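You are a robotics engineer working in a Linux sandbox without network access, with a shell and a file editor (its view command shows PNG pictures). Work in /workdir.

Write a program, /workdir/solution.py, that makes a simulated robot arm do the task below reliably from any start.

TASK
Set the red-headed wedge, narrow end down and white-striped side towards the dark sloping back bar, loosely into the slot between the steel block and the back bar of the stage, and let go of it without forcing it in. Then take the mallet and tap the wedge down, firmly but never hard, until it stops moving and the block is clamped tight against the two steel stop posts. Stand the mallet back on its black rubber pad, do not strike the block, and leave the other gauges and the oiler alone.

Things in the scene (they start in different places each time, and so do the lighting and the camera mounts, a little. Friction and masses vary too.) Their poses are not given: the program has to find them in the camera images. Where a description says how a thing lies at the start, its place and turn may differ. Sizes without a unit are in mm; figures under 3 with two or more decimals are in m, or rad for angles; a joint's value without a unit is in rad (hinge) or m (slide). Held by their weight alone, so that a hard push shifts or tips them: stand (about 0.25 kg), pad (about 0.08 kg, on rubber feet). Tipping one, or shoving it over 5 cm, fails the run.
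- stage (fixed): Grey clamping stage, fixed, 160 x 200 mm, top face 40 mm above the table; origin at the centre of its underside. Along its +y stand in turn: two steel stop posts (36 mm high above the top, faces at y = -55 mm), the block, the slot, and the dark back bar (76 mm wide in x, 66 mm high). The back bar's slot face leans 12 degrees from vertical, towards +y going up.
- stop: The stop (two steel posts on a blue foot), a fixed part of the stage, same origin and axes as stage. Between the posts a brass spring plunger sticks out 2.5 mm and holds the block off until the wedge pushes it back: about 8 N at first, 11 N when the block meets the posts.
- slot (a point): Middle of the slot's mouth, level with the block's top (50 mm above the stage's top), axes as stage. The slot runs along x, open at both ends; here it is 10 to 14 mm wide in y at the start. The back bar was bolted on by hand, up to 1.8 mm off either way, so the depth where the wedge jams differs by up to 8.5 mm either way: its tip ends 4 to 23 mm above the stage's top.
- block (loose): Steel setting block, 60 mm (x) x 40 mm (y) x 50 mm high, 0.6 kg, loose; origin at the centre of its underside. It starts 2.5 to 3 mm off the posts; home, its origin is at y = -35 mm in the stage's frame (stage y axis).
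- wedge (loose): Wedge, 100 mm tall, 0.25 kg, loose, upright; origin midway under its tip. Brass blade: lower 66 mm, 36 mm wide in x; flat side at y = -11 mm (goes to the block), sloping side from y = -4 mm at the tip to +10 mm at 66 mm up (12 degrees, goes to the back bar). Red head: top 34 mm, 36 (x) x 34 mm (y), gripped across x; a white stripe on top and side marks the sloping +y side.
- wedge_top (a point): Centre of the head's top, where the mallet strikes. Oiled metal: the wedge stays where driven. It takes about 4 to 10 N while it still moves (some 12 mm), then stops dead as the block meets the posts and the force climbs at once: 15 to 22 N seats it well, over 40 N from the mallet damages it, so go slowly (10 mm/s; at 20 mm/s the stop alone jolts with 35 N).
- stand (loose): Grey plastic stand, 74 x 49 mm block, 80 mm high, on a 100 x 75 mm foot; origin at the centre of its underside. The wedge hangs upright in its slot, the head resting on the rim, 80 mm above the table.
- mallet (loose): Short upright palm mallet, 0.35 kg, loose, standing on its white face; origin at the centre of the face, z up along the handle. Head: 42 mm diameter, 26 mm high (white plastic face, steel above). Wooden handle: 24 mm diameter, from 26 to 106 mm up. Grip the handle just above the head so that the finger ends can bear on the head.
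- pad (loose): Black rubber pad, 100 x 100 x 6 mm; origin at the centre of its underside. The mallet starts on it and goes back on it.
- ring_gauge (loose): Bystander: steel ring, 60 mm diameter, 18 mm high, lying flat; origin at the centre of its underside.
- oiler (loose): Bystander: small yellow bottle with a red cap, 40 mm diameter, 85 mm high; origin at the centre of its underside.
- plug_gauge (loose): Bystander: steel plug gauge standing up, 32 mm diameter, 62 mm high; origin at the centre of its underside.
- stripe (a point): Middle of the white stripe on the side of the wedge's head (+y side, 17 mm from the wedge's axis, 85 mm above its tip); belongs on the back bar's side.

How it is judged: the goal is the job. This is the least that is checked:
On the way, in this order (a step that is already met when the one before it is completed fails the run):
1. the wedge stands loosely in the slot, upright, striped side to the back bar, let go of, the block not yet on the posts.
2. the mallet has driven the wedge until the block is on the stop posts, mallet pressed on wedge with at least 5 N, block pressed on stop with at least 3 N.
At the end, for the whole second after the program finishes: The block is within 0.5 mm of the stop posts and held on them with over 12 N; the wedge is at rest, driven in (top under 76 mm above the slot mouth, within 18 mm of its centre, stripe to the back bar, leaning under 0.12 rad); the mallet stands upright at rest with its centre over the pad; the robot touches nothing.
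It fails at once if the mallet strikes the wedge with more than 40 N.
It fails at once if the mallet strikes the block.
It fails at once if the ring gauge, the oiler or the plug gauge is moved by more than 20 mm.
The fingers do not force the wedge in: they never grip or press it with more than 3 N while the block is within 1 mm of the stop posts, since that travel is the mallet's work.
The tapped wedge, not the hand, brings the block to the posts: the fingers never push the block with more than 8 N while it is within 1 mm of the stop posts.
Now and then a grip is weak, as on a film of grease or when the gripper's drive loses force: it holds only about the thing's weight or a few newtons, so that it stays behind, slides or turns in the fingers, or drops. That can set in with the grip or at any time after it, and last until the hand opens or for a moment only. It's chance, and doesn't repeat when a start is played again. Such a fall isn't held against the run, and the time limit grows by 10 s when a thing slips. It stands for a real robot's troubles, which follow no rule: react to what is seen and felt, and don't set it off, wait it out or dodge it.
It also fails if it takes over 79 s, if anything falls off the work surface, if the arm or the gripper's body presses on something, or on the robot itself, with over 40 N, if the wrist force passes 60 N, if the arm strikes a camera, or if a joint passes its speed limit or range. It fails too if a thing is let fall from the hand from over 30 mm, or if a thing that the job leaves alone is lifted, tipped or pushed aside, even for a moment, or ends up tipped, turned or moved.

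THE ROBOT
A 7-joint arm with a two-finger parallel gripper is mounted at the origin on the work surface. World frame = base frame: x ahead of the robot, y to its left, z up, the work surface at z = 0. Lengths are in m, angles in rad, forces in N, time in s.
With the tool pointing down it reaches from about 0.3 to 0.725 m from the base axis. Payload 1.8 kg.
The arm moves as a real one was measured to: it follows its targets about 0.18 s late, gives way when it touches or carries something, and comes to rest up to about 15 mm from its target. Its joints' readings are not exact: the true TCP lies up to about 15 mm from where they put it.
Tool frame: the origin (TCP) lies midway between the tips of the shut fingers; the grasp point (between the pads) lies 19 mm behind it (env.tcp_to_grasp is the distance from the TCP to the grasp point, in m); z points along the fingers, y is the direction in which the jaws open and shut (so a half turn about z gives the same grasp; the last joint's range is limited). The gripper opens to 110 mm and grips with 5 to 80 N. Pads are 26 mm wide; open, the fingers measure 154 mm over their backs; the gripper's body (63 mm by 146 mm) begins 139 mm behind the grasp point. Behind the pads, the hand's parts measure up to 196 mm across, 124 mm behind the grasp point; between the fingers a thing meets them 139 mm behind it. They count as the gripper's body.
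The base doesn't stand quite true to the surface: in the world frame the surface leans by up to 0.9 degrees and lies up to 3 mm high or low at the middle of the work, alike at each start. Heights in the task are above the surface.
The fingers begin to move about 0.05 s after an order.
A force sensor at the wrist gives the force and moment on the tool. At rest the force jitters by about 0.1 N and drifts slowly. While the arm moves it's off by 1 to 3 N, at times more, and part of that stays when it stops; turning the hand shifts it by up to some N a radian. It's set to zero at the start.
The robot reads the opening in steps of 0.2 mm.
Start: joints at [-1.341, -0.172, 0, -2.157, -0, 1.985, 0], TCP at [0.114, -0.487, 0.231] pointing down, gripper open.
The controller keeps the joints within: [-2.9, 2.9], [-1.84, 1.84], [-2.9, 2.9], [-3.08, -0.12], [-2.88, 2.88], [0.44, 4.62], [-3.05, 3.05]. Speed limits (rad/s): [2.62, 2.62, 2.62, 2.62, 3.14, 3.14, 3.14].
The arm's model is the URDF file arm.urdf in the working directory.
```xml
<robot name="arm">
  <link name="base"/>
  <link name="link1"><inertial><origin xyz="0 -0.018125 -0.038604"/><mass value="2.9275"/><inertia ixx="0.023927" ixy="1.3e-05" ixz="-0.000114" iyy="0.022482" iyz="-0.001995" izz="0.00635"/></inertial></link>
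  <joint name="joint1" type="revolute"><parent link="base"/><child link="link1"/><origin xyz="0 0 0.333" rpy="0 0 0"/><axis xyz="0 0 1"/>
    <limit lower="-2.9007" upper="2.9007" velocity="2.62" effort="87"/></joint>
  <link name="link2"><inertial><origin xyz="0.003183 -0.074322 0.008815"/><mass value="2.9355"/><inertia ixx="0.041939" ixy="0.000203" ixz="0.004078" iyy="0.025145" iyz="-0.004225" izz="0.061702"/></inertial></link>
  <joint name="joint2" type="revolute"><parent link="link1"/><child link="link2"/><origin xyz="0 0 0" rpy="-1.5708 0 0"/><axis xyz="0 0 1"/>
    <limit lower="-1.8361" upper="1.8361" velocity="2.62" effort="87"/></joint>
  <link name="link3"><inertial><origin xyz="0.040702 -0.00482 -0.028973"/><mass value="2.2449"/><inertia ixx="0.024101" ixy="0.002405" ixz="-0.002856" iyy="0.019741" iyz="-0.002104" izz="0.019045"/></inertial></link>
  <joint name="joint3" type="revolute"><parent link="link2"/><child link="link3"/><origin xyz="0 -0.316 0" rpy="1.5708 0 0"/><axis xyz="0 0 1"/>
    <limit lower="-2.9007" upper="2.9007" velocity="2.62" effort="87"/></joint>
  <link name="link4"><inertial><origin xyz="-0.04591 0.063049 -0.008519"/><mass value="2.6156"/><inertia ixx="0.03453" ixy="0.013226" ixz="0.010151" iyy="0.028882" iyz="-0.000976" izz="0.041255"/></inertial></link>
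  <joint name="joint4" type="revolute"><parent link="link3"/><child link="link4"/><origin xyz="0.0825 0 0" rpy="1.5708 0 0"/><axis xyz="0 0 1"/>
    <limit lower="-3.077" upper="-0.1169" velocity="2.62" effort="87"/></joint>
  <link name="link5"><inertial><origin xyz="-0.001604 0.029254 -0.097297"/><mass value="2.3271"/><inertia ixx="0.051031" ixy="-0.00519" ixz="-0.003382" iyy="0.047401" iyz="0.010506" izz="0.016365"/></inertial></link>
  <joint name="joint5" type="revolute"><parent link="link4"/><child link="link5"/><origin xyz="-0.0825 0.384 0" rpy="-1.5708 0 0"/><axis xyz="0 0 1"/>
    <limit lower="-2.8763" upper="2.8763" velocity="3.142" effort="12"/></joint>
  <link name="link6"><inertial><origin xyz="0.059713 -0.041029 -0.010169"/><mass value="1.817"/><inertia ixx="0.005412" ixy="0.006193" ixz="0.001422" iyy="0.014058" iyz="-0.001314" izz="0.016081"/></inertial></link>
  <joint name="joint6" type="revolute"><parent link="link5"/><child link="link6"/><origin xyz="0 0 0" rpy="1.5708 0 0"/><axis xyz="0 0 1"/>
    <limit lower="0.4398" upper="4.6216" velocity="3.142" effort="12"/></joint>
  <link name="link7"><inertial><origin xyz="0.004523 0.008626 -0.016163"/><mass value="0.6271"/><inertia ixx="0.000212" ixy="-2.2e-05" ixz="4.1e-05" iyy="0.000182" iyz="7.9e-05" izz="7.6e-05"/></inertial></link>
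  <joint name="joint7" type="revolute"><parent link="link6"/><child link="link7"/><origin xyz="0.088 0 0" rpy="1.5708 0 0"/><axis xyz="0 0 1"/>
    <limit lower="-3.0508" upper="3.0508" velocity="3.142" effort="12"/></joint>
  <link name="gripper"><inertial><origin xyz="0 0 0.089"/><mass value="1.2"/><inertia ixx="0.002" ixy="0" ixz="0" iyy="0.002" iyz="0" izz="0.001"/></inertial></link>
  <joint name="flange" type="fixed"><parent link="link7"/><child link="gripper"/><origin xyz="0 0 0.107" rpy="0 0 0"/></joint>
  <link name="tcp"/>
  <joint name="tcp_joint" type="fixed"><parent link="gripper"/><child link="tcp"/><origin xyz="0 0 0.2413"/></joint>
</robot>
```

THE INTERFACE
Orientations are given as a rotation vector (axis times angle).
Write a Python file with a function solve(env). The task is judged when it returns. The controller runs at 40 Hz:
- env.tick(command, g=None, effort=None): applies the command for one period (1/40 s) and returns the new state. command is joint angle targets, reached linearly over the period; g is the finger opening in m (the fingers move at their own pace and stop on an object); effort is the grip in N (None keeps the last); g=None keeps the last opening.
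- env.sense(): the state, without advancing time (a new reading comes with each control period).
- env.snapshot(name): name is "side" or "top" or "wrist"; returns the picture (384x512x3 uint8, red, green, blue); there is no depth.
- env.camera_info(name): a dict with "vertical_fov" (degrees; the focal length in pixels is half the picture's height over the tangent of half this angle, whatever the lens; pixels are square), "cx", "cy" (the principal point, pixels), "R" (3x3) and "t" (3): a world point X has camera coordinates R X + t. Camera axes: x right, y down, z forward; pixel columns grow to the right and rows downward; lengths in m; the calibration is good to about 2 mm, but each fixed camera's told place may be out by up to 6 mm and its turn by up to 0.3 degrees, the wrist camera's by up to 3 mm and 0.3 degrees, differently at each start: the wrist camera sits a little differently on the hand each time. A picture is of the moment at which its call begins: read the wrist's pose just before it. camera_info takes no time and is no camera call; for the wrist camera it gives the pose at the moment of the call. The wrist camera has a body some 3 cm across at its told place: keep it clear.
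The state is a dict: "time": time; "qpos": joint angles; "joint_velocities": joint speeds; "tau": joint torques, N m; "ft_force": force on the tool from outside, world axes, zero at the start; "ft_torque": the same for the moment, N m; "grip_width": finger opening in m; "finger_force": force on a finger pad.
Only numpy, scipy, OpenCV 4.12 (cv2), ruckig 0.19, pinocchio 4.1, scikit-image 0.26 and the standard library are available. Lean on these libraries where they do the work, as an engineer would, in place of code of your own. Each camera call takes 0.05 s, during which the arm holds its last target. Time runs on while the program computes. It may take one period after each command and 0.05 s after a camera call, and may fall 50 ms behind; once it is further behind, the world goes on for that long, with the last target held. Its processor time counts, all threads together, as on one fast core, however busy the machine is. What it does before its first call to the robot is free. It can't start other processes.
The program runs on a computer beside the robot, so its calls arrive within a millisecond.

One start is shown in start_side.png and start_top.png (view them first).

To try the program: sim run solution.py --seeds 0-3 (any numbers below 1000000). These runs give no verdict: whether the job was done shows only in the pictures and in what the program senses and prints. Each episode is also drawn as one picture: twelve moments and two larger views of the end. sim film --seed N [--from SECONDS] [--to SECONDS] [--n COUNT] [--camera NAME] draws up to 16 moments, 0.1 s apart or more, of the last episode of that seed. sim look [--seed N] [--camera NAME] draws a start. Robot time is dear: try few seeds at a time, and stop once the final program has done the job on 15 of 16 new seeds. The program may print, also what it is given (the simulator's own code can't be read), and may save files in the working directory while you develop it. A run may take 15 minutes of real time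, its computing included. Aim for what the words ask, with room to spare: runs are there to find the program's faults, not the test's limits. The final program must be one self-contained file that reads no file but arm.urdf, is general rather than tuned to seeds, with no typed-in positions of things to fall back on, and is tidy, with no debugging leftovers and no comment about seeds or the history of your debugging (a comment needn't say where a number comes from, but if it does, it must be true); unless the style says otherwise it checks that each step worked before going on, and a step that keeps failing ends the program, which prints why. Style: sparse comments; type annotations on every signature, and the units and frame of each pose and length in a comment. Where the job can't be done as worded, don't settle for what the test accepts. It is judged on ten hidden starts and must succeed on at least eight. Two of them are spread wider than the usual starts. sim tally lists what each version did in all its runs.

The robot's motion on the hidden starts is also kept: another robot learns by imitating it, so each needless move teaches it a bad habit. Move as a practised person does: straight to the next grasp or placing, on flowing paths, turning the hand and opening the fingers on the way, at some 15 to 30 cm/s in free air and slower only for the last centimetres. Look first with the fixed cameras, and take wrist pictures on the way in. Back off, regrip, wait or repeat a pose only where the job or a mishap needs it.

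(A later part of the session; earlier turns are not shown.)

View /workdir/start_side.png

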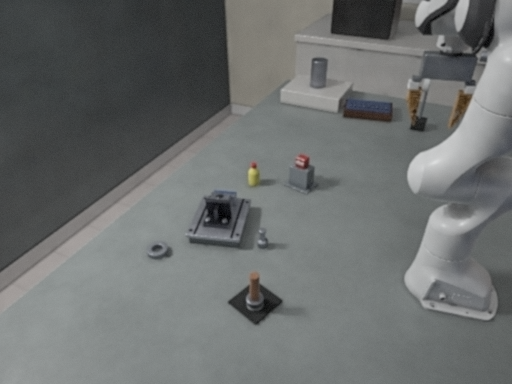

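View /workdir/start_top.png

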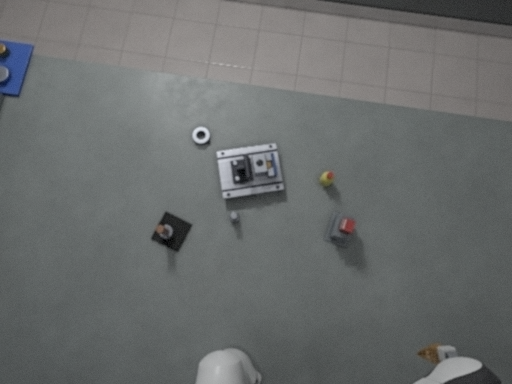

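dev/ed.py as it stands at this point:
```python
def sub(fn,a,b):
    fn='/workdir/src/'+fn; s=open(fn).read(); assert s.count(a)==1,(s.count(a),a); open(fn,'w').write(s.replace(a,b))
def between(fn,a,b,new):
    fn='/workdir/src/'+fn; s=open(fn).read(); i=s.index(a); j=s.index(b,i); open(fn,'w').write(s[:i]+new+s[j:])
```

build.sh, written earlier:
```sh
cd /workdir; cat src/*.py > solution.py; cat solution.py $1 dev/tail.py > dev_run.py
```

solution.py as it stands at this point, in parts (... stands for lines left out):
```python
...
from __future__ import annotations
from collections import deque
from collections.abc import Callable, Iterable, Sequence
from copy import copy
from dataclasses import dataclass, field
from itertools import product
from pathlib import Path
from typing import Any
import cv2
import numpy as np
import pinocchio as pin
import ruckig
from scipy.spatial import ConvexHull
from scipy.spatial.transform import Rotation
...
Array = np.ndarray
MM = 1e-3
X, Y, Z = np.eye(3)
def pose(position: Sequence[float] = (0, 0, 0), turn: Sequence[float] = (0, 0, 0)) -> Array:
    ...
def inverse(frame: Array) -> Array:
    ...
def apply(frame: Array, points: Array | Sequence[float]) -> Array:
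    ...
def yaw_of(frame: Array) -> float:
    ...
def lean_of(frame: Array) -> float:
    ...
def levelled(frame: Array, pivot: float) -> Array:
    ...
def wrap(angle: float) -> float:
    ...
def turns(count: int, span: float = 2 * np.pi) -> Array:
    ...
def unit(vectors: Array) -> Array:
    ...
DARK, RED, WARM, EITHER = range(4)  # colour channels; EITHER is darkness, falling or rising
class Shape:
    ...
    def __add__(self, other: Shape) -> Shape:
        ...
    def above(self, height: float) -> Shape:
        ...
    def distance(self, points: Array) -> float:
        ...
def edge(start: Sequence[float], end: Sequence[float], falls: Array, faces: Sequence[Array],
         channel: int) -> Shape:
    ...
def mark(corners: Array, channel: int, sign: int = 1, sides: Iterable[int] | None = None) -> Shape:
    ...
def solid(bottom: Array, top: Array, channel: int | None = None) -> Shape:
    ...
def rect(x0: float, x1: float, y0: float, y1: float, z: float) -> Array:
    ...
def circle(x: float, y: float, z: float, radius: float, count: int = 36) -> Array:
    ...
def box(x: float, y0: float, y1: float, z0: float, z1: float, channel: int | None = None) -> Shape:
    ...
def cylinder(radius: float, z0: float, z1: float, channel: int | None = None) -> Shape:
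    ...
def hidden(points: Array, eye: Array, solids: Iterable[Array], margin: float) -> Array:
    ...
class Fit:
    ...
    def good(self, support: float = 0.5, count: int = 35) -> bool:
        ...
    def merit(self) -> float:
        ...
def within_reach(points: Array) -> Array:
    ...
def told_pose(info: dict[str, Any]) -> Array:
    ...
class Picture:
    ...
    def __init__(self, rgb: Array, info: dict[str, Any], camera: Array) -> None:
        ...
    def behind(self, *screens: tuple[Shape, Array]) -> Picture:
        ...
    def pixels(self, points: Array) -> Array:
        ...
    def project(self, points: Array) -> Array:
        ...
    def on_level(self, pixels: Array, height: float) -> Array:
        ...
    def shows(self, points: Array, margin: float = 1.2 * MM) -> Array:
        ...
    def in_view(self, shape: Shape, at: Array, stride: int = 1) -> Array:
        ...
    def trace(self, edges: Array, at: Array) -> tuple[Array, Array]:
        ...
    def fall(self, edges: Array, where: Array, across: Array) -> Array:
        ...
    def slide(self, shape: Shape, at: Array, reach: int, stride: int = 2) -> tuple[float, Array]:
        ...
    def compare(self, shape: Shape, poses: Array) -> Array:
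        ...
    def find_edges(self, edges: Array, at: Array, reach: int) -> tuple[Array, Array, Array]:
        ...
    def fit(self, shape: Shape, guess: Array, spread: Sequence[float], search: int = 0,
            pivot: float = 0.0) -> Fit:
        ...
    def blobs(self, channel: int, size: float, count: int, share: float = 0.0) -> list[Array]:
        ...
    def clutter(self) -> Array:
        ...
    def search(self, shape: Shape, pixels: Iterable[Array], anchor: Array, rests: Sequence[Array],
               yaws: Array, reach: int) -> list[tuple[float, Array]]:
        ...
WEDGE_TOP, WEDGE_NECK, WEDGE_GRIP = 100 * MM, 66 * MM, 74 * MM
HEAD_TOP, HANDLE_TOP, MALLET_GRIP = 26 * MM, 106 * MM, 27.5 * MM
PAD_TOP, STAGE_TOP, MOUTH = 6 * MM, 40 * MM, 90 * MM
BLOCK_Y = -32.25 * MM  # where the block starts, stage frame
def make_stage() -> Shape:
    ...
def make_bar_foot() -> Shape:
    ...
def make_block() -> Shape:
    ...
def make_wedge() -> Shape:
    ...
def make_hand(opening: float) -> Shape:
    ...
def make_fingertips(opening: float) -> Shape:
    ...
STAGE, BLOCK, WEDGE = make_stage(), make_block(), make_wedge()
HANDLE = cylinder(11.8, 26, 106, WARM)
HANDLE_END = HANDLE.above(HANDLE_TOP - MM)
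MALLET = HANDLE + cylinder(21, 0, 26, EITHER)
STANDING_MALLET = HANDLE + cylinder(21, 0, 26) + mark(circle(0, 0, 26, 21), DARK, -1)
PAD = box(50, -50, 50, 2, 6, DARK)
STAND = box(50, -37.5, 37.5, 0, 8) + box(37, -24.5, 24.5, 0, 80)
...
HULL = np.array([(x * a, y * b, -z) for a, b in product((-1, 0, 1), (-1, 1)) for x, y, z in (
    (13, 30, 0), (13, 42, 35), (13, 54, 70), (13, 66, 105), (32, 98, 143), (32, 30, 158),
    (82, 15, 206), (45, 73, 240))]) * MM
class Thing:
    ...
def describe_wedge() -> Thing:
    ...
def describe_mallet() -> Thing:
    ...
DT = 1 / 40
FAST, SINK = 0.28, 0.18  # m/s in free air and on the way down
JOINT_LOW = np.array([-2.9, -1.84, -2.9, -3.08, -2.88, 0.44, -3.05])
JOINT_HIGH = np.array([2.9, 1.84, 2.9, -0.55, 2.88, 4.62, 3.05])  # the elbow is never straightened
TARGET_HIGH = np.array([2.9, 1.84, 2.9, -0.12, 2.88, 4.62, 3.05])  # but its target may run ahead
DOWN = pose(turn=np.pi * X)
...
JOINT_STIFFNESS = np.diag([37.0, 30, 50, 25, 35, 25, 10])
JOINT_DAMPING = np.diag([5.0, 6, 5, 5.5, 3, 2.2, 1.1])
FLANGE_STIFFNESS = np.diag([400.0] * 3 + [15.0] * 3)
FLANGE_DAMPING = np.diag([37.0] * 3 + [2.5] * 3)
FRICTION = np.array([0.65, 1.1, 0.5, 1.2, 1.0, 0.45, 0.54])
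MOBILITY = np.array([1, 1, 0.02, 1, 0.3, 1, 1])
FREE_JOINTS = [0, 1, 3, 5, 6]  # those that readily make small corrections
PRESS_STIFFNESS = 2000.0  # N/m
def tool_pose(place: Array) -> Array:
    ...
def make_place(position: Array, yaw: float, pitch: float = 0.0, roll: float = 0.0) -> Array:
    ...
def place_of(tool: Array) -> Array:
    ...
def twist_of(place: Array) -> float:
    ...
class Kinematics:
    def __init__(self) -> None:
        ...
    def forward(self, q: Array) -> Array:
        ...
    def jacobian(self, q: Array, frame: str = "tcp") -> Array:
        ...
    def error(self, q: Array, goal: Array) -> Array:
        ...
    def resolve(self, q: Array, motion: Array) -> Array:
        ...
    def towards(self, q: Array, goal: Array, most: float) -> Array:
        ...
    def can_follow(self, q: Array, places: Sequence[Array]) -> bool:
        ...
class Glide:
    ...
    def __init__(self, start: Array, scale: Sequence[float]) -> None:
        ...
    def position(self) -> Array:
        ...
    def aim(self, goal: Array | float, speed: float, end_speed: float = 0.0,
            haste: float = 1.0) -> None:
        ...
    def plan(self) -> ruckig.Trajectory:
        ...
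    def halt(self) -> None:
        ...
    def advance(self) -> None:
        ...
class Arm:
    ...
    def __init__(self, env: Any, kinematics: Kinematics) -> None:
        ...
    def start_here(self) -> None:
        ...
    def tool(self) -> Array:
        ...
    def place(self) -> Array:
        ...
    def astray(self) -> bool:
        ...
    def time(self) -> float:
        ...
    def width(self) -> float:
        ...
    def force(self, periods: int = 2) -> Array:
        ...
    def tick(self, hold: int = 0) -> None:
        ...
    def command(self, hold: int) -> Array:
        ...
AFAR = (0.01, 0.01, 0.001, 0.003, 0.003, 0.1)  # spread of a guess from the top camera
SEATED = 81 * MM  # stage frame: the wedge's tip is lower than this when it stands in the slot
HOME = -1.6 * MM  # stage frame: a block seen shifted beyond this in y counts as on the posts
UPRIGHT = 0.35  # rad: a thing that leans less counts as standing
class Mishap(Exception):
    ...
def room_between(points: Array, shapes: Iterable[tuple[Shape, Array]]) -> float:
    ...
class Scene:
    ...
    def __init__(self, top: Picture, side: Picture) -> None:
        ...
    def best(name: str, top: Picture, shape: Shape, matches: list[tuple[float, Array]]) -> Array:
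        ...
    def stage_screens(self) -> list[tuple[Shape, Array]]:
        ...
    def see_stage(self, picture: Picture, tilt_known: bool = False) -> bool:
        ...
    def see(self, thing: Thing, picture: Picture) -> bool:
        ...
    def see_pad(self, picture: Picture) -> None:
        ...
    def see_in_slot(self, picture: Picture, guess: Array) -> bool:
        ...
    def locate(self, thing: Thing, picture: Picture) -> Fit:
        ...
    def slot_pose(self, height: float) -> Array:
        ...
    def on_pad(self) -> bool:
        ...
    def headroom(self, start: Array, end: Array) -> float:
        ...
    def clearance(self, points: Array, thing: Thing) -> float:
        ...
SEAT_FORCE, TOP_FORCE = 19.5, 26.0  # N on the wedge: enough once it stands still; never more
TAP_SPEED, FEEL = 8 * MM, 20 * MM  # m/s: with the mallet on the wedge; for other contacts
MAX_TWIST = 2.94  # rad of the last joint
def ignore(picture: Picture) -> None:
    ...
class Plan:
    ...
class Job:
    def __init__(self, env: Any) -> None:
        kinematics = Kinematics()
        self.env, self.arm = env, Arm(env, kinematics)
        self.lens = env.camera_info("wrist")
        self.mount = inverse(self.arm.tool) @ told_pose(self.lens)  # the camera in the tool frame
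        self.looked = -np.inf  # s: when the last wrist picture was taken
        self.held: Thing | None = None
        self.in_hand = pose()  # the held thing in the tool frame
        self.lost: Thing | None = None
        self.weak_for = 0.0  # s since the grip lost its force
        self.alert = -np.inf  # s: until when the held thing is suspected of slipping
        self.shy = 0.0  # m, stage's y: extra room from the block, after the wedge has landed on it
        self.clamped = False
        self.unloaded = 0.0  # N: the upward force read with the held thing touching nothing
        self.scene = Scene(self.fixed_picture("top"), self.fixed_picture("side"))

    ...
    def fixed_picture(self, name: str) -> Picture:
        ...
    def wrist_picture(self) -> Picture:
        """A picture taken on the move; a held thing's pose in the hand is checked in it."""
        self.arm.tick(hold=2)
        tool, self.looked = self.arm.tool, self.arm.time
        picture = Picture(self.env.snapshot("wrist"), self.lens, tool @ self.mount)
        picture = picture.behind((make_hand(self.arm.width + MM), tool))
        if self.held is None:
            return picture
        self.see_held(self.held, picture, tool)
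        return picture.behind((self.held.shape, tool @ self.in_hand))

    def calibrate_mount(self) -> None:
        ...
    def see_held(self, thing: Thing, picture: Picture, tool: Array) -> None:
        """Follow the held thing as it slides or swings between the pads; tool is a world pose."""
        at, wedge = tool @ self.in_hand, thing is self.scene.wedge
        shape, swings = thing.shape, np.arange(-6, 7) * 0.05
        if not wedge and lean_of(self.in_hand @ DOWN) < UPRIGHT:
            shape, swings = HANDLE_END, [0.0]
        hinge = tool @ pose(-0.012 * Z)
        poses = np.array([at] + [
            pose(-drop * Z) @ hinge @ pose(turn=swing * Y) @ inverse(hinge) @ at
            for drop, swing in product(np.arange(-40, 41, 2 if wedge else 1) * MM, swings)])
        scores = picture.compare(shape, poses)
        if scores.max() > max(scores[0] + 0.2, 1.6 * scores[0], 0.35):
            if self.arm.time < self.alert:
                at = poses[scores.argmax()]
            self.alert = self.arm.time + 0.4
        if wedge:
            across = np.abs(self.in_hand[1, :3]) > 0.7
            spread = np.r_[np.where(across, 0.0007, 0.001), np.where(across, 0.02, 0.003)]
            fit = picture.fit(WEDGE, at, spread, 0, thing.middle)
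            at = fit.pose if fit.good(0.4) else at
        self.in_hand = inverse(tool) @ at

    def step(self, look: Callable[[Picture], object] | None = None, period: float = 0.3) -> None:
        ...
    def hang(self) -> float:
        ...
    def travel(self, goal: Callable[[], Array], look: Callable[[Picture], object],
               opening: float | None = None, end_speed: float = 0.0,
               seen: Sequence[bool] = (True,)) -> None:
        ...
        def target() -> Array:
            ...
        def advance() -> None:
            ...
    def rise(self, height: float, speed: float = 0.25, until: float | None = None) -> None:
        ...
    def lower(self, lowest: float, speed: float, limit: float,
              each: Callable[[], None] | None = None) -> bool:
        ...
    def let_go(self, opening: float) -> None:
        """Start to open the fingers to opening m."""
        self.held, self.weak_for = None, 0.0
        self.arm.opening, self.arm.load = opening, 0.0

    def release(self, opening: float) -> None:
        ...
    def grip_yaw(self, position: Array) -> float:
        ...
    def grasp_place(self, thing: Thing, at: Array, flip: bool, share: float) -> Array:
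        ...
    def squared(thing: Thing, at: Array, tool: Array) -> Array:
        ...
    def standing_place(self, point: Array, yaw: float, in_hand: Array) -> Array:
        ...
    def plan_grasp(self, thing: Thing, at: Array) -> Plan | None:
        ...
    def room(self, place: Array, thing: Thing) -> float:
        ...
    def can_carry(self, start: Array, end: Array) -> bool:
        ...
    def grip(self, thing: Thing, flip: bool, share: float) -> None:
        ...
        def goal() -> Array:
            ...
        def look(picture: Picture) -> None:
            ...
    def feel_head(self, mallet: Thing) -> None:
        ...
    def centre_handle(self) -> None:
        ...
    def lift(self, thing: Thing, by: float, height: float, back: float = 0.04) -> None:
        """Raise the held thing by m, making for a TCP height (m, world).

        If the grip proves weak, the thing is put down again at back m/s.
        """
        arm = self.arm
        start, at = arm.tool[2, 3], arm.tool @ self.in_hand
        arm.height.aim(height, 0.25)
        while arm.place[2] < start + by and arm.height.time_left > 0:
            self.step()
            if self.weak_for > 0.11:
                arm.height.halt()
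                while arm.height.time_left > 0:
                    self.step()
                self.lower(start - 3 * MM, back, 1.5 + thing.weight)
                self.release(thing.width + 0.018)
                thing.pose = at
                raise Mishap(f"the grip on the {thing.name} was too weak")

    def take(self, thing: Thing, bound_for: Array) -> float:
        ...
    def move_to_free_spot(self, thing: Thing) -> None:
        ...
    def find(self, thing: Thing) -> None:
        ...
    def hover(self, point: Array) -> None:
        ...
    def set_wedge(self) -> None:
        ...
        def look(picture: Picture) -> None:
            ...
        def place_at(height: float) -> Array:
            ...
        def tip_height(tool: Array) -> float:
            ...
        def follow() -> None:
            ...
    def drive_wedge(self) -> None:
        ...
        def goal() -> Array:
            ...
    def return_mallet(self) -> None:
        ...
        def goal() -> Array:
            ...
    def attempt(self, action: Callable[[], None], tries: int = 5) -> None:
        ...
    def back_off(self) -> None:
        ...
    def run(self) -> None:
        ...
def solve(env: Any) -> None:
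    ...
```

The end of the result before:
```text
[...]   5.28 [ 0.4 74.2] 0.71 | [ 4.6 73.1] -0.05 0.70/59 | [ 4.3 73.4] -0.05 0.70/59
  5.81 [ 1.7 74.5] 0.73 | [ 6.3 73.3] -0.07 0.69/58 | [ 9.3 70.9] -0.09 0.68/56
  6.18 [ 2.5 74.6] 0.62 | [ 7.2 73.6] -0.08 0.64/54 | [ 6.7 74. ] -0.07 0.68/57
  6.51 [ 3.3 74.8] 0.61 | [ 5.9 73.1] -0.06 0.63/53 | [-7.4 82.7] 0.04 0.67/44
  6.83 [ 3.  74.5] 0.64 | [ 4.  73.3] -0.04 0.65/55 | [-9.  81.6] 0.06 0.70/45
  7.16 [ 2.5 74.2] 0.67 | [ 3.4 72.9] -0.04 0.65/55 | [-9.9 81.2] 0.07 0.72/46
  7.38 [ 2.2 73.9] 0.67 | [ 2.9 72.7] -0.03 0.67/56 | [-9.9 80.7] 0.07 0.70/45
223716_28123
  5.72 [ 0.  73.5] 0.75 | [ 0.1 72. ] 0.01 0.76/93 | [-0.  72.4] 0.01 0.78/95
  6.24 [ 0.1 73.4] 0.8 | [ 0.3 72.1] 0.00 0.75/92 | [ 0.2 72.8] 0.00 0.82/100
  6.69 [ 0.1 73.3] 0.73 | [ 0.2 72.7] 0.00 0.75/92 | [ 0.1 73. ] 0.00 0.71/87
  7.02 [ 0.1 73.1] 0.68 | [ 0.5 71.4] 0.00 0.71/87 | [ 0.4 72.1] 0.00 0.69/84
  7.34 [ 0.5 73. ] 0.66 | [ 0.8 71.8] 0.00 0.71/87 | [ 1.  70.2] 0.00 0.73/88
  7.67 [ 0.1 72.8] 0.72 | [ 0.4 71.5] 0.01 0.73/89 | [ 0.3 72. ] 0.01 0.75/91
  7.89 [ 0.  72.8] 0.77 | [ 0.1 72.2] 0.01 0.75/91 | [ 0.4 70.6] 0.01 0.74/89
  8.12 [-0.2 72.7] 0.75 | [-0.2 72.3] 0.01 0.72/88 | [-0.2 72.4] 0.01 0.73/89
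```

```bash
cd /workdir/dev && python - <<'E'
from ed import *
f='f_job.py'
sub(f,'''            spread = np.r_[np.where(across, 0.0007, 0.001), np.where(across, 0.02, 0.003)]
''','''            shift, turn = (0.008, 0.06) if self.alert > 0 else (0.001, 0.02)
            spread = np.r_[np.where(across, 0.0007, shift), np.where(across, turn, 0.003)]
''')
sub(f,'self.see_held(self.held, picture, tool)','self.see_held(self.held, picture.behind((STAND, self.scene.stand)), tool)')
sub(f,"self.alert = -np.inf  # s: until when the held thing is suspected of slipping","self.alert = 0.0  # s: until when the held thing is suspected of slipping; 0 if never")
sub(f,'self.held, self.weak_for = None, 0.0','self.held, self.weak_for, self.alert = None, 0.0, 0.0')
sub(f,'self.lower(start - 3 * MM, back','self.lower(start - 6 * MM, back')
E
cd .. && sh dev/build.sh && sed -n '/^# -* the job/,$p' solution.py; awk 'length>100{print FILENAME": "FNR": "length}' solution.py
```

```text
# ---------------------------------------------------------------- the job

SEAT_FORCE, TOP_FORCE = 19.5, 26.0  # N on the wedge: enough once it stands still; never more
TAP_SPEED, FEEL = 8 * MM, 20 * MM  # m/s: with the mallet on the wedge; for other contacts
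MAX_TWIST = 2.94  # rad of the last joint


def ignore(picture: Picture) -> None:
    """For a wrist picture that only has to show the held thing."""


@dataclass
class Plan:
    """A way to take a thing: flip and share for grasp_place, and the yaw for setting it down."""

    flip: bool
    share: float
    yaw: float


class Job:
    def __init__(self, env: Any) -> None:
        kinematics = Kinematics()
        self.env, self.arm = env, Arm(env, kinematics)
        self.lens = env.camera_info("wrist")
        self.mount = inverse(self.arm.tool) @ told_pose(self.lens)  # the camera in the tool frame
        self.looked = -np.inf  # s: when the last wrist picture was taken
        self.held: Thing | None = None
        self.in_hand = pose()  # the held thing in the tool frame
        self.lost: Thing | None = None
        self.weak_for = 0.0  # s since the grip lost its force
        self.alert = 0.0  # s: until when the held thing is suspected of slipping; 0 if never
        self.shy = 0.0  # m, stage's y: extra room from the block, after the wedge has landed on it
        self.clamped = False
        self.unloaded = 0.0  # N: the upward force read with the held thing touching nothing
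        self.scene = Scene(self.fixed_picture("top"), self.fixed_picture("side"))

    # ---- seeing and feeling

    def fixed_picture(self, name: str) -> Picture:
        info = self.env.camera_info(name)
        picture = Picture(self.env.snapshot(name), info, told_pose(info))
        return picture.behind((make_hand(self.arm.width + 0.01), self.arm.tool))

    def wrist_picture(self) -> Picture:
        """A picture taken on the move; a held thing's pose in the hand is checked in it."""
        self.arm.tick(hold=2)
        tool, self.looked = self.arm.tool, self.arm.time
        picture = Picture(self.env.snapshot("wrist"), self.lens, tool @ self.mount)
        picture = picture.behind((make_hand(self.arm.width + MM), tool))
        if self.held is None:
            return picture
        self.see_held(self.held, picture.behind((STAND, self.scene.stand)), tool)
        return picture.behind((self.held.shape, tool @ self.in_hand))

    def calibrate_mount(self) -> None:
        picture = self.wrist_picture()
        picture.screens = []
        fit = picture.fit(make_fingertips(self.arm.width), self.arm.tool,
                          [0.002] * 3 + [0.003] * 3, 6, self.mount[2, 3])
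        if fit.good(0.35, 30):
            self.mount = inverse(fit.pose) @ picture.camera

    def see_held(self, thing: Thing, picture: Picture, tool: Array) -> None:
        """Follow the held thing as it slides or swings between the pads; tool is a world pose."""
        at, wedge = tool @ self.in_hand, thing is self.scene.wedge
        shape, swings = thing.shape, np.arange(-6, 7) * 0.05
        if not wedge and lean_of(self.in_hand @ DOWN) < UPRIGHT:
            shape, swings = HANDLE_END, [0.0]
        hinge = tool @ pose(-0.012 * Z)
        poses = np.array([at] + [
            pose(-drop * Z) @ hinge @ pose(turn=swing * Y) @ inverse(hinge) @ at
            for drop, swing in product(np.arange(-40, 41, 2 if wedge else 1) * MM, swings)])
        scores = picture.compare(shape, poses)
        if scores.max() > max(scores[0] + 0.2, 1.6 * scores[0], 0.35):
            if self.arm.time < self.alert:
                at = poses[scores.argmax()]
            self.alert = self.arm.time + 0.4
        if wedge:
            across = np.abs(self.in_hand[1, :3]) > 0.7
            shift, turn = (0.008, 0.06) if self.alert > 0 else (0.001, 0.02)
            spread = np.r_[np.where(across, 0.0007, shift), np.where(across, turn, 0.003)]
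            fit = picture.fit(WEDGE, at, spread, 0, thing.middle)
            at = fit.pose if fit.good(0.4) else at
        self.in_hand = inverse(tool) @ at

    def step(self, look: Callable[[Picture], object] | None = None, period: float = 0.3) -> None:
        """One control period, with a wrist picture for look every period s; checks the grip."""
        arm = self.arm
        if self.held and arm.time < self.alert and not arm.pressing:
            look, period = look or ignore, min(period, 0.15)
        if look and arm.time >= self.looked + period:
            look(self.wrist_picture())
        else:
            arm.tick()
        if self.held:
            weak = arm.state["finger_force"] < 0.45 * self.held.effort
            self.weak_for = (self.weak_for + DT) * weak
            if weak:
                self.alert = arm.time + 0.3
            if arm.width < self.held.width - 10 * MM:
                self.lost = self.held
                self.let_go(0.07)
                raise Mishap(f"the {self.lost.name} slipped out of the fingers")
        if np.linalg.norm(arm.force()) > (32 if arm.pressing else 16):
            raise Mishap("the hand ran into something")
        if arm.astray:
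            raise Mishap("the arm cannot reach where it has to go")

    # ---- moving

    def hang(self) -> float:
        """How far (m) the held thing can reach below the TCP."""
        return float(np.linalg.norm(self.in_hand[:3, 3])) if self.held else 0.0

    def travel(self, goal: Callable[[], Array], look: Callable[[Picture], object],
               opening: float | None = None, end_speed: float = 0.0,
               seen: Sequence[bool] = (True,)) -> None:
        """Arch over whatever is on the way to goal(), a place that look refines as it comes near.

        opening: m, taken up on the way down. end_speed: m/s at which the hand sinks on arrival.
        seen: look's verdicts as they come in; the hand stays up until one is true.
        """
        arm, scene, start, sent, hang = self.arm, self.scene, self.arm.place, goal(), self.hang()

        def target() -> Array:
            place = goal()
            place[3] = sent[3] + wrap(place[3] - sent[3])
            return place

        def advance() -> None:
            away = target() - arm.place
            near = np.hypot(*away[:2]) < 0.11
            if near and not any(seen):
                self.step(look, 0.2)
            elif near and (away[2] < -0.015 or arm.level.time_left > 0.3):
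                self.step(look)
            else:
                self.step(ignore if self.held else None, 0.5)
            if not any(seen) and len(seen) > 3 and arm.level.time_left == 0:
                raise Mishap("what the hand came for is not there")

        entry = sent[2]
        if np.abs((sent - start) / [1, 1, np.inf, 15, 15, 15]).max() > 0.008:
            entry = max(scene.headroom(sent, sent) + hang + 0.01, sent[2] + 0.008)
            cruise = max(scene.headroom(start, sent) + hang + 0.025, entry + 0.01, start[2])
            arm.height.aim(cruise, 0.25)
            while (arm.place[2] < scene.headroom(start, start) + hang - 0.02 or (
                    arm.height.time_left > 0.2 + np.hypot(*(sent - start)[:2]) / FAST)):
                self.step()
            if not self.held and abs(start[4]) > 0.1:
                arm.level.aim(np.r_[start[:2], start[3], 0, 0], FAST)
                while arm.level.time_left > 0.3:
                    self.step()
            line = np.linspace(start[:2], sent[:2], 21)
            radii = np.hypot(*line.T)
            if radii.min() < min(0.34, radii[0] - 0.02, radii[-1] - 0.02):
                around_base = 0.39 * unit(line[radii.argmin()])
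                arm.level.aim(np.r_[around_base, (start[3:] + sent[3:]) / 2], FAST)
                while arm.level.time_left > 0.65:
                    advance()
        arm.level.aim(np.delete(sent, 2), FAST)
        sinking = False
        while not sinking or arm.height.time_left > 0 or (arm.level.time_left > 0 and not end_speed):
            if self.hang() > hang + 0.007:
                arm.level.halt()
                return self.travel(goal, look, opening, end_speed, seen)
            moved, sent = np.abs(target() - sent).max() > 1e-4, target()
            if moved:
                arm.level.aim(np.delete(sent, 2), FAST)
            due = arm.level.time_left <= min(max(0.0, arm.place[2] - entry) / SINK + 0.25, 0.8)
            adjust = sinking and moved and (arm.height.time_left > 0.35 or not end_speed)
            if adjust or due and any(seen) and not sinking:
                sinking = True
                arm.height.aim(sent[2], SINK, -end_speed)
                arm.opening = opening or arm.opening
            advance()

    def rise(self, height: float, speed: float = 0.25, until: float | None = None) -> None:
        """Head up for a TCP height; return on passing the height until (m, world)."""
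        self.arm.height.aim(height, speed)
        while self.arm.place[2] < (until or height) and self.arm.height.time_left > 0:
            self.step()

    def lower(self, lowest: float, speed: float, limit: float,
              each: Callable[[], None] | None = None) -> bool:
        """Sink until the held thing meets limit N, or the TCP is down to lowest (m, world)."""
        arm = self.arm
        readings = [-arm.load] * 6
        arm.height.aim(lowest, speed)
        while arm.height.time_left > 0:
            (each or self.step)()
            readings.append(arm.force(1)[2])
            self.unloaded = float(np.median(readings))
            if arm.force()[2] - self.unloaded > limit:
                return True
        return False

    def let_go(self, opening: float) -> None:
        """Start to open the fingers to opening m."""
        self.held, self.weak_for, self.alert = None, 0.0, 0.0
        self.arm.opening, self.arm.load = opening, 0.0

    def release(self, opening: float) -> None:
        """Stop sinking and open the fingers to opening m."""
        arm = self.arm
        clear = arm.width + 8 * MM
        self.held.pose = arm.tool @ self.in_hand
        arm.height.aim(arm.tool[2, 3], 0.03)
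        self.let_go(opening)
        for _ in range(40):
            self.step()
            if arm.width > clear:
                return
        raise Mishap("the fingers do not open")

    # ---- taking things

    def grip_yaw(self, position: Array) -> float:
        """Yaw of the hand at a world position for the round mallet: as for the wedge's slot."""
        bearing = np.arctan2(position[1], position[0])
        return bearing + np.clip(wrap(yaw_of(self.scene.stage) - np.pi / 2 - bearing), -2.6, 2.6)

    def grasp_place(self, thing: Thing, at: Array, flip: bool, share: float) -> Array:
        """The place for taking a thing at a world pose; flip: with the hand turned half round.

        A lying thing is taken with the hand leaning towards its top by share of its own lean.
        """
        if lean_of(at) < UPRIGHT:
            position = apply(at, thing.grip * Z)
            if thing is self.scene.mallet:
                return make_place(position, self.grip_yaw(position))
            return make_place(position, yaw_of(at) - np.pi / 2 + np.pi * flip)
        tilt = share * lean_of(at)
        position = apply(at, thing.side_grip * Z)
        position[2] += 0.005 + 0.013 * np.sin(tilt) - thing.side_height
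        return make_place(position, np.arctan2(at[1, 2], at[0, 2]) + np.pi * flip,
                          tilt if flip else -tilt)

    @staticmethod
    def squared(thing: Thing, at: Array, tool: Array) -> Array:
        """The thing in the tool frame once the pads have squared it; at and tool: world poses."""
        at = inverse(tool) @ (levelled(at, thing.grip) if lean_of(at) < UPRIGHT else at)
        middle = apply(at, thing.grip * Z) * [1, 0, 1]
        axis = unit(at[:3, 2] * [1, 0, 1])
        side = np.argmax(np.abs(at[1, :2]))
        at[:3, 2], at[:3, side] = axis, np.copysign(Y, at[1, side]) * Y
        at[:3, 1 - side] = np.cross(axis, at[:3, side]) * (1 - 2 * side)
        at[:3, 3] = middle - thing.grip * axis
        return at

    def standing_place(self, point: Array, yaw: float, in_hand: Array) -> Array:
        """The place that stands the mallet, held at in_hand (tool frame), on a point (m, world)."""
        place = make_place(point, yaw, np.arctan2(in_hand[0, 2], -in_hand[2, 2]))
        place[:3] -= tool_pose(place)[:3, :3] @ in_hand[:3, 3]
        return place

    def plan_grasp(self, thing: Thing, at: Array) -> Plan | None:
        """How to take a thing at a world pose so that it can be set down upright where it goes.

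        A lying thing is best taken flipped: the camera then looks down on it from the high side.
        """
        arm, scene, options = self.arm, self.scene, []
        for flip, share in product((False, True), (0.5, 0.4, 0.6, 0.3, 0.7)):
            grasp = self.grasp_place(thing, at, flip, share)
            in_hand = self.squared(thing, at, tool_pose(grasp))
            if thing is scene.wedge:
                ends = [place_of(scene.stage @ scene.slot_pose(0.06) @ inverse(in_hand))]
            else:
                ends = [self.standing_place(apply(scene.pad, PAD_TOP * Z), grasp[3] + turn, in_hand)
                        for turn in turns(8)]
            if lean_of(at) < UPRIGHT:
                if max(abs(twist_of(grasp)), abs(twist_of(ends[0]))) < MAX_TWIST or flip:
                    return Plan(flip, 0.0, ends[0][3])
                continue
            for end in ends:
                room = min(self.room(grasp, thing), self.room(end, thing), 0.012)
                cost = (6 * abs(share - 0.5) + 0.3 * abs(end[3] - grasp[3]) + 3 * (not flip)
                        + 0.2 * abs(grasp[3] - arm.place[3]) - 300 * room)
                if room > 0.002:
                    options.append((cost, Plan(flip, share, end[3]), grasp, end))
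        options.sort(key=lambda option: option[0])
        return next((plan for _, plan, *ends in options[:60] if self.can_carry(*ends)), None)

    def room(self, place: Array, thing: Thing) -> float:
        """Room (m) around the hand at a place, the thing apart."""
        return self.scene.clearance(apply(tool_pose(place), HULL), thing)

    def can_carry(self, start: Array, end: Array) -> bool:
        """Whether the joints allow going to one place and from there over to another."""
        over_start, over_end = (np.r_[place[:2], 0.21, place[3:]] for place in (start, end))
        here = self.arm.place
        return self.arm.kin.can_follow(self.arm.path[-1], [
            here, np.r_[here[:4], 0, 0], over_start, start, over_start, over_end, end])

    def grip(self, thing: Thing, flip: bool, share: float) -> None:
        """Go to the thing and close the fingers on it, as grasp_place says."""
        arm, lying, seen = self.arm, lean_of(thing.pose) > UPRIGHT, []
        away = self.grasp_place(thing, thing.pose, flip, share) - arm.place
        just_let_go = np.hypot(*away[:2]) < 0.006 and arm.place[2] < apply(thing.pose, 0.1 * Z)[2]
        onto_head = thing is self.scene.mallet and not (lying or just_let_go)
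        creep = 0.012 * lying + 0.0075 * onto_head  # m of slow descent before the fingers may touch

        def goal() -> Array:
            return self.grasp_place(thing, thing.pose, flip, share) + np.r_[creep * Z, 0, 0, 0]

        def look(picture: Picture) -> None:
            seen.append(self.scene.see(thing, picture))

        self.lost = thing
        room = 0.028 if thing is self.scene.wedge and not lying else 0.02
        seen.append(just_let_go)
        self.travel(goal, look, thing.width + room, FEEL if creep else 0.0, seen)
        if not any(seen[-3:]):
            raise Mishap(f"the {thing.name} is not where it was expected")
        if onto_head:
            self.feel_head(thing)
        elif lying and self.lower(goal()[2] - creep - 0.01, FEEL, 3.0):
            arm.height.aim(arm.tool[2, 3] + 1.5 * MM, 0.03)
        arm.opening, arm.effort = 0.0, thing.effort
        widths: deque[float] = deque(maxlen=4)
        for period in range(40):
            arm.tick()
            widths.append(arm.width)
            if period > 5 and np.ptp(widths) < 0.5 * MM:
                break
        if not -7 * MM < arm.width - thing.width < 3 * MM:
            arm.opening = thing.width + 0.025
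            raise Mishap(f"the fingers shut to {arm.width / MM:.0f} mm on the {thing.name}")
        self.in_hand = self.squared(thing, thing.pose, arm.tool)
        if thing is self.scene.mallet and not lying:
            self.centre_handle()
        self.held, self.lost, arm.load = thing, None, thing.weight

    def feel_head(self, mallet: Thing) -> None:
        """Sink along the handle until the finger ends rest on the head, and note its height."""
        arm, head = self.arm, apply(mallet.pose, HEAD_TOP * Z)[2]
        arm.opening = mallet.width + 0.011
        if not self.lower(head - 0.008, FEEL, 3.0):
            raise Mishap("the fingers do not meet the mallet's head")
        arm.height.aim(arm.tool[2, 3] + 0.5 * MM, 0.03)
        correction = pose((arm.tool[2, 3] - head) * Z)
        if self.scene.on_pad():
            self.scene.pad = correction @ self.scene.pad
        mallet.pose = correction @ mallet.pose

    def centre_handle(self) -> None:
        """See how far off centre the handle is gripped, which would later look like a slide."""
        picture = self.wrist_picture()
        tool = picture.camera @ inverse(self.mount)
        fit = picture.fit(HANDLE_END, tool @ self.in_hand, [0.002] * 2 + [1e-4] * 4)
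        if fit.good(0.5, 6):
            self.in_hand = inverse(tool) @ fit.pose

    def lift(self, thing: Thing, by: float, height: float, back: float = 0.04) -> None:
        """Raise the held thing by m, making for a TCP height (m, world).

        If the grip proves weak, the thing is put down again at back m/s.
        """
        arm = self.arm
        start, at = arm.tool[2, 3], arm.tool @ self.in_hand
        arm.height.aim(height, 0.25)
        while arm.place[2] < start + by and arm.height.time_left > 0:
            self.step()
            if self.weak_for > 0.11:
                arm.height.halt()
                while arm.height.time_left > 0:
                    self.step()
                self.lower(start - 6 * MM, back, 1.5 + thing.weight)
                self.release(thing.width + 0.018)
                thing.pose = at
                raise Mishap(f"the grip on the {thing.name} was too weak")

    def take(self, thing: Thing, bound_for: Array) -> float:
        """Pick the thing up for a world point; returns the hand's yaw for setting it down."""
        plan = self.plan_grasp(thing, thing.pose)
        if plan is None:
            self.move_to_free_spot(thing)
            plan = self.plan_grasp(thing, thing.pose)
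        if plan is None:
            raise Mishap(f"the {thing.name} lies where the hand cannot stand it up")
        self.grip(thing, plan.flip, plan.share)
        self.lift(thing, 0.06, self.scene.headroom(self.arm.place, bound_for) + self.hang() + 0.025)
        return plan.yaw

    def move_to_free_spot(self, thing: Thing) -> None:
        """Take a lying thing from straight above and lay it where it can be stood up."""
        arm, scene, at = self.arm, self.scene, thing.pose
        middle, heading = apply(at, 0.05 * Z), np.arctan2(at[1, 2], at[0, 2])
        rest = min(thing.rests, key=lambda rest: np.abs(rest[2, :3] - at[2, :3]).sum())
        rest = pose(turn=-np.arctan2(rest[1, 2], rest[0, 2]) * Z) @ rest
        spots = [pose((radius * np.cos(bearing), radius * np.sin(bearing), scene.stage[2, 3]),
                      (bearing + np.pi + turn) * Z) @ pose(-0.05 * X) @ rest
                 for radius, bearing, turn in product(
                     (0.44, 0.5, 0.56, 0.62), np.arange(-0.9, 0.91, 0.12), (0.0, 0.9, -0.9))]
        spots = [spot for spot in spots
                 if scene.clearance(apply(spot, np.outer((0, 0.035, 0.07, 0.1), Z)), thing) > 0.045]
        spots.sort(key=lambda spot: np.linalg.norm(apply(spot, 0.05 * Z) - middle)
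                   + 0.05 * abs(wrap(np.arctan2(spot[1, 2], spot[0, 2]) - heading)))
        for spot, flip in product(spots[:20], (False, True)):
            start, end = (self.grasp_place(thing, where, flip, 0.0) for where in (at, spot))
            if (self.room(start, thing) > -0.008 and self.can_carry(start, end)
                    and self.plan_grasp(thing, spot)):
                break
        else:
            self.lost = thing
            raise Mishap(f"the {thing.name} lies where the hand cannot get at it")
        self.grip(thing, flip, 0.0)
        self.lift(thing, 0.06, scene.headroom(start, end) + self.hang() + 0.025)
        end[2] += 0.02
        self.travel(end.copy, ignore, end_speed=FEEL)
        if not self.lower(end[2] - 0.04, FEEL, 2.5):
            raise Mishap(f"the {thing.name} does not meet the table")
        self.release(thing.width + 0.02)
        self.find(thing)

    def find(self, thing: Thing) -> None:
        """Look for a thing that has got away: where it was last, below the hand, then all over."""
        arm, scene = self.arm, self.scene
        arm.opening = 0.11 if arm.place[2] > 0.13 else 0.07
        self.rise(max(arm.place[2], scene.headroom(arm.place, arm.place) + 0.03))
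        if abs(arm.place[4]) > 0.1:
            self.hover(arm.place)
        for _ in range(4):
            while arm.level.time_left > 0 or arm.width < arm.opening - 0.01:
                self.step()
            picture = self.wrist_picture()
            if lean_of(thing.pose) < UPRIGHT and scene.see(thing, picture):
                return
            if thing is scene.wedge and scene.see_in_slot(picture, scene.slot_pose(0.062)):
                return
            arm.opening = 0.11
            fit = scene.locate(thing, picture)
            if not fit.good(0.55, 50):
                fits = [scene.locate(thing, self.fixed_picture(name)) for name in ("top", "side")]
                fit = max(fits, key=lambda fit: fit.support)
            elif np.hypot(*(apply(fit.pose, thing.middle * Z) - arm.place[:3])[:2]) < 0.12:
                thing.pose = fit.pose
                return
            self.hover(apply(fit.pose, thing.middle * Z))
        raise Mishap(f"the {thing.name} cannot be found")

    def hover(self, point: Array) -> None:
        """Go to where the wrist camera looks down on a point (m, world)."""
        view = make_place(np.append(point[:2], 0.2), self.grip_yaw(point))
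        view[:3] -= 0.04 * tool_pose(view)[:3, 0]
        view[:2] *= min(1.0, 0.72 / np.hypot(*view[:2]))
        self.travel(view.copy, ignore)

    # ---- the steps

    def set_wedge(self) -> None:
        arm, scene, wedge = self.arm, self.scene, self.scene.wedge
        if scene.set_wedge is not None:
            return
        if self.held is None:
            self.take(wedge, scene.stage[:3, 3])
        seen, pushes, give = [], [], self.shy

        def look(picture: Picture) -> None:
            seen.append(scene.see_stage(picture))

        def place_at(height: float) -> Array:
            at = scene.stage @ pose(give * Y) @ scene.slot_pose(height)
            return place_of(at @ inverse(self.in_hand))

        def tip_height(tool: Array) -> float:
            return (inverse(scene.stage) @ tool @ self.in_hand)[2, 3]

        def follow() -> None:
            nonlocal give
            height = tip_height(tool_pose(arm.place))
            push = arm.force(3) @ scene.stage[:3, 1]
            if height > MOUTH - 2 * MM or not pushes:
                pushes.append(push)
            else:
                push -= np.median(pushes)
                give += 3 * MM * DT * (push - np.clip(push, -0.8, 0.8))
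                give = np.clip(give, -2 * MM, 2 * MM + self.shy)
            place = place_at(height)
            place[3] = arm.place[3] + wrap(place[3] - arm.place[3])
            arm.level.aim(np.delete(place, 2), 0.03)
            self.step(look if height > MOUTH + MM else None, 0.2)

        self.travel(lambda: place_at(MOUTH + 7 * MM), look, end_speed=FEEL, seen=seen)
        touched = self.lower(place_at(0.044)[2], FEEL, 2.3, follow)
        if touched and tip_height(arm.tool) > SEATED:
            arm.height.aim(arm.tool[2, 3], 0.03)
            look(self.wrist_picture())
        if not touched or tip_height(arm.tool) > SEATED + 3 * MM:
            self.rise(place_at(MOUTH + 0.03)[2], 0.1)
            self.shy = (self.shy + 2 * MM) % (5 * MM)
            raise Mishap("the wedge does not go into the slot")
        guess = scene.slot_pose(min(tip_height(arm.tool), SEATED - 6 * MM))
        self.release(0.07)
        top = apply(scene.stage @ guess, WEDGE_TOP * Z)[2]
        self.rise(top + 0.025, until=top - 0.008)
        if not scene.see_in_slot(self.wrist_picture(), guess):
            self.lost = wedge
            raise Mishap("the wedge does not stand well in the slot")

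    def drive_wedge(self) -> None:
        arm, scene, mallet = self.arm, self.scene, self.scene.mallet
        if self.clamped:
            return
        if lean_of(self.in_hand @ DOWN if self.held else mallet.pose) > UPRIGHT:
            self.return_mallet()
        if self.held is None:
            self.take(mallet, scene.stage[:3, 3])

        def goal() -> Array:
            point = apply(scene.stage @ scene.set_wedge, (WEDGE_TOP + 7 * MM) * Z)
            return self.standing_place(point, self.grip_yaw(point), self.in_hand)

        self.travel(goal, ignore, end_speed=TAP_SPEED)
        scene.see_stage(self.wrist_picture())
        slack = max(0.0, self.in_hand[2, 3] - HEAD_TOP)  # m that the fingers could slide down
        if not self.lower(goal()[2] - 0.026, TAP_SPEED, 1.5):
            raise Mishap("the mallet does not meet the wedge")
        heights, force = [arm.tool[2, 3]], 0.0
        arm.pressing = True
        arm.height.aim(heights[0] - slack - 0.04, TAP_SPEED)
        while arm.height.time_left > 0 and heights[0] - heights[-1] < slack + 0.02:
            self.step()
            heights.append(arm.tool[2, 3])
            force, still = arm.force()[2] - self.unloaded, np.ptp(heights[-8:]) < 0.5 * MM
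            if force > (SEAT_FORCE if still else TOP_FORCE):
                break
        arm.height.halt()
        seen = scene.see_stage(self.wrist_picture(), tilt_known=True)
        self.clamped = force > SEAT_FORCE and seen and scene.block[1, 3] < HOME
        mallet.pose = arm.tool @ self.in_hand
        scene.set_wedge[2, 3] = (inverse(scene.stage) @ mallet.pose)[2, 3] - WEDGE_TOP
        scene.wedge.pose = scene.stage @ scene.set_wedge
        self.rise(heights[-1] + 0.025, until=heights[-1])
        arm.pressing = False
        self.lift(mallet, 0.008, heights[-1] + 0.025, TAP_SPEED)
        if not self.clamped:
            raise Mishap("the block is not seen clamped on the posts")

    def return_mallet(self) -> None:
        arm, scene = self.arm, self.scene
        if self.held is None and scene.on_pad():
            return
        yaw = arm.place[3] if self.held else self.take(scene.mallet, scene.pad[:3, 3])

        def goal() -> Array:
            point = apply(scene.pad, (PAD_TOP + 5 * MM) * Z)
            upright = lean_of(self.in_hand @ DOWN) < UPRIGHT
            return self.standing_place(point, self.grip_yaw(point) if upright else yaw, self.in_hand)

        self.travel(goal, scene.see_pad, end_speed=0.014)
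        if not self.lower(goal()[2] - 0.025, 0.014, 2.5):
            raise Mishap("the mallet does not meet its pad")
        self.release(0.06)
        self.rise(apply(scene.mallet.pose, HANDLE_TOP * Z)[2] + 0.02, 0.2)
        if not (scene.see(scene.mallet, self.wrist_picture()) and scene.on_pad()):
            self.lost = scene.mallet
            raise Mishap("the mallet does not stand on its pad")

    def attempt(self, action: Callable[[], None], tries: int = 5) -> None:
        for left in reversed(range(tries)):
            try:
                if self.lost:
                    self.find(self.lost)
                    self.lost = None
                return action()
            except Mishap as mishap:
                self.back_off()
                if not left:
                    raise
                print(f"{self.arm.time:.1f} s: {mishap}; trying again")

    def back_off(self) -> None:
        """Come to a stop, and rise off whatever the hand presses on."""
        arm = self.arm
        if arm.pressing or arm.astray or np.linalg.norm(arm.force()) > 8:
            arm.start_here()
            arm.height.aim(arm.place[2] + 0.02, 0.1)
        else:
            arm.level.halt()
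            arm.height.halt()
        while arm.height.time_left > 0:
            arm.tick()

    def run(self) -> None:
        self.calibrate_mount()
        for action in (self.set_wedge, self.drive_wedge, self.return_mallet):
            self.attempt(action)


def solve(env: Any) -> None:
    try:
        Job(env).run()
        print("Done: the block is clamped and the mallet is back on its pad.")
    except Mishap as mishap:
        print(f"Gave up: {mishap}.")
solution.py: 338: 101
solution.py: 1042: 101
solution.py: 1428: 101
```

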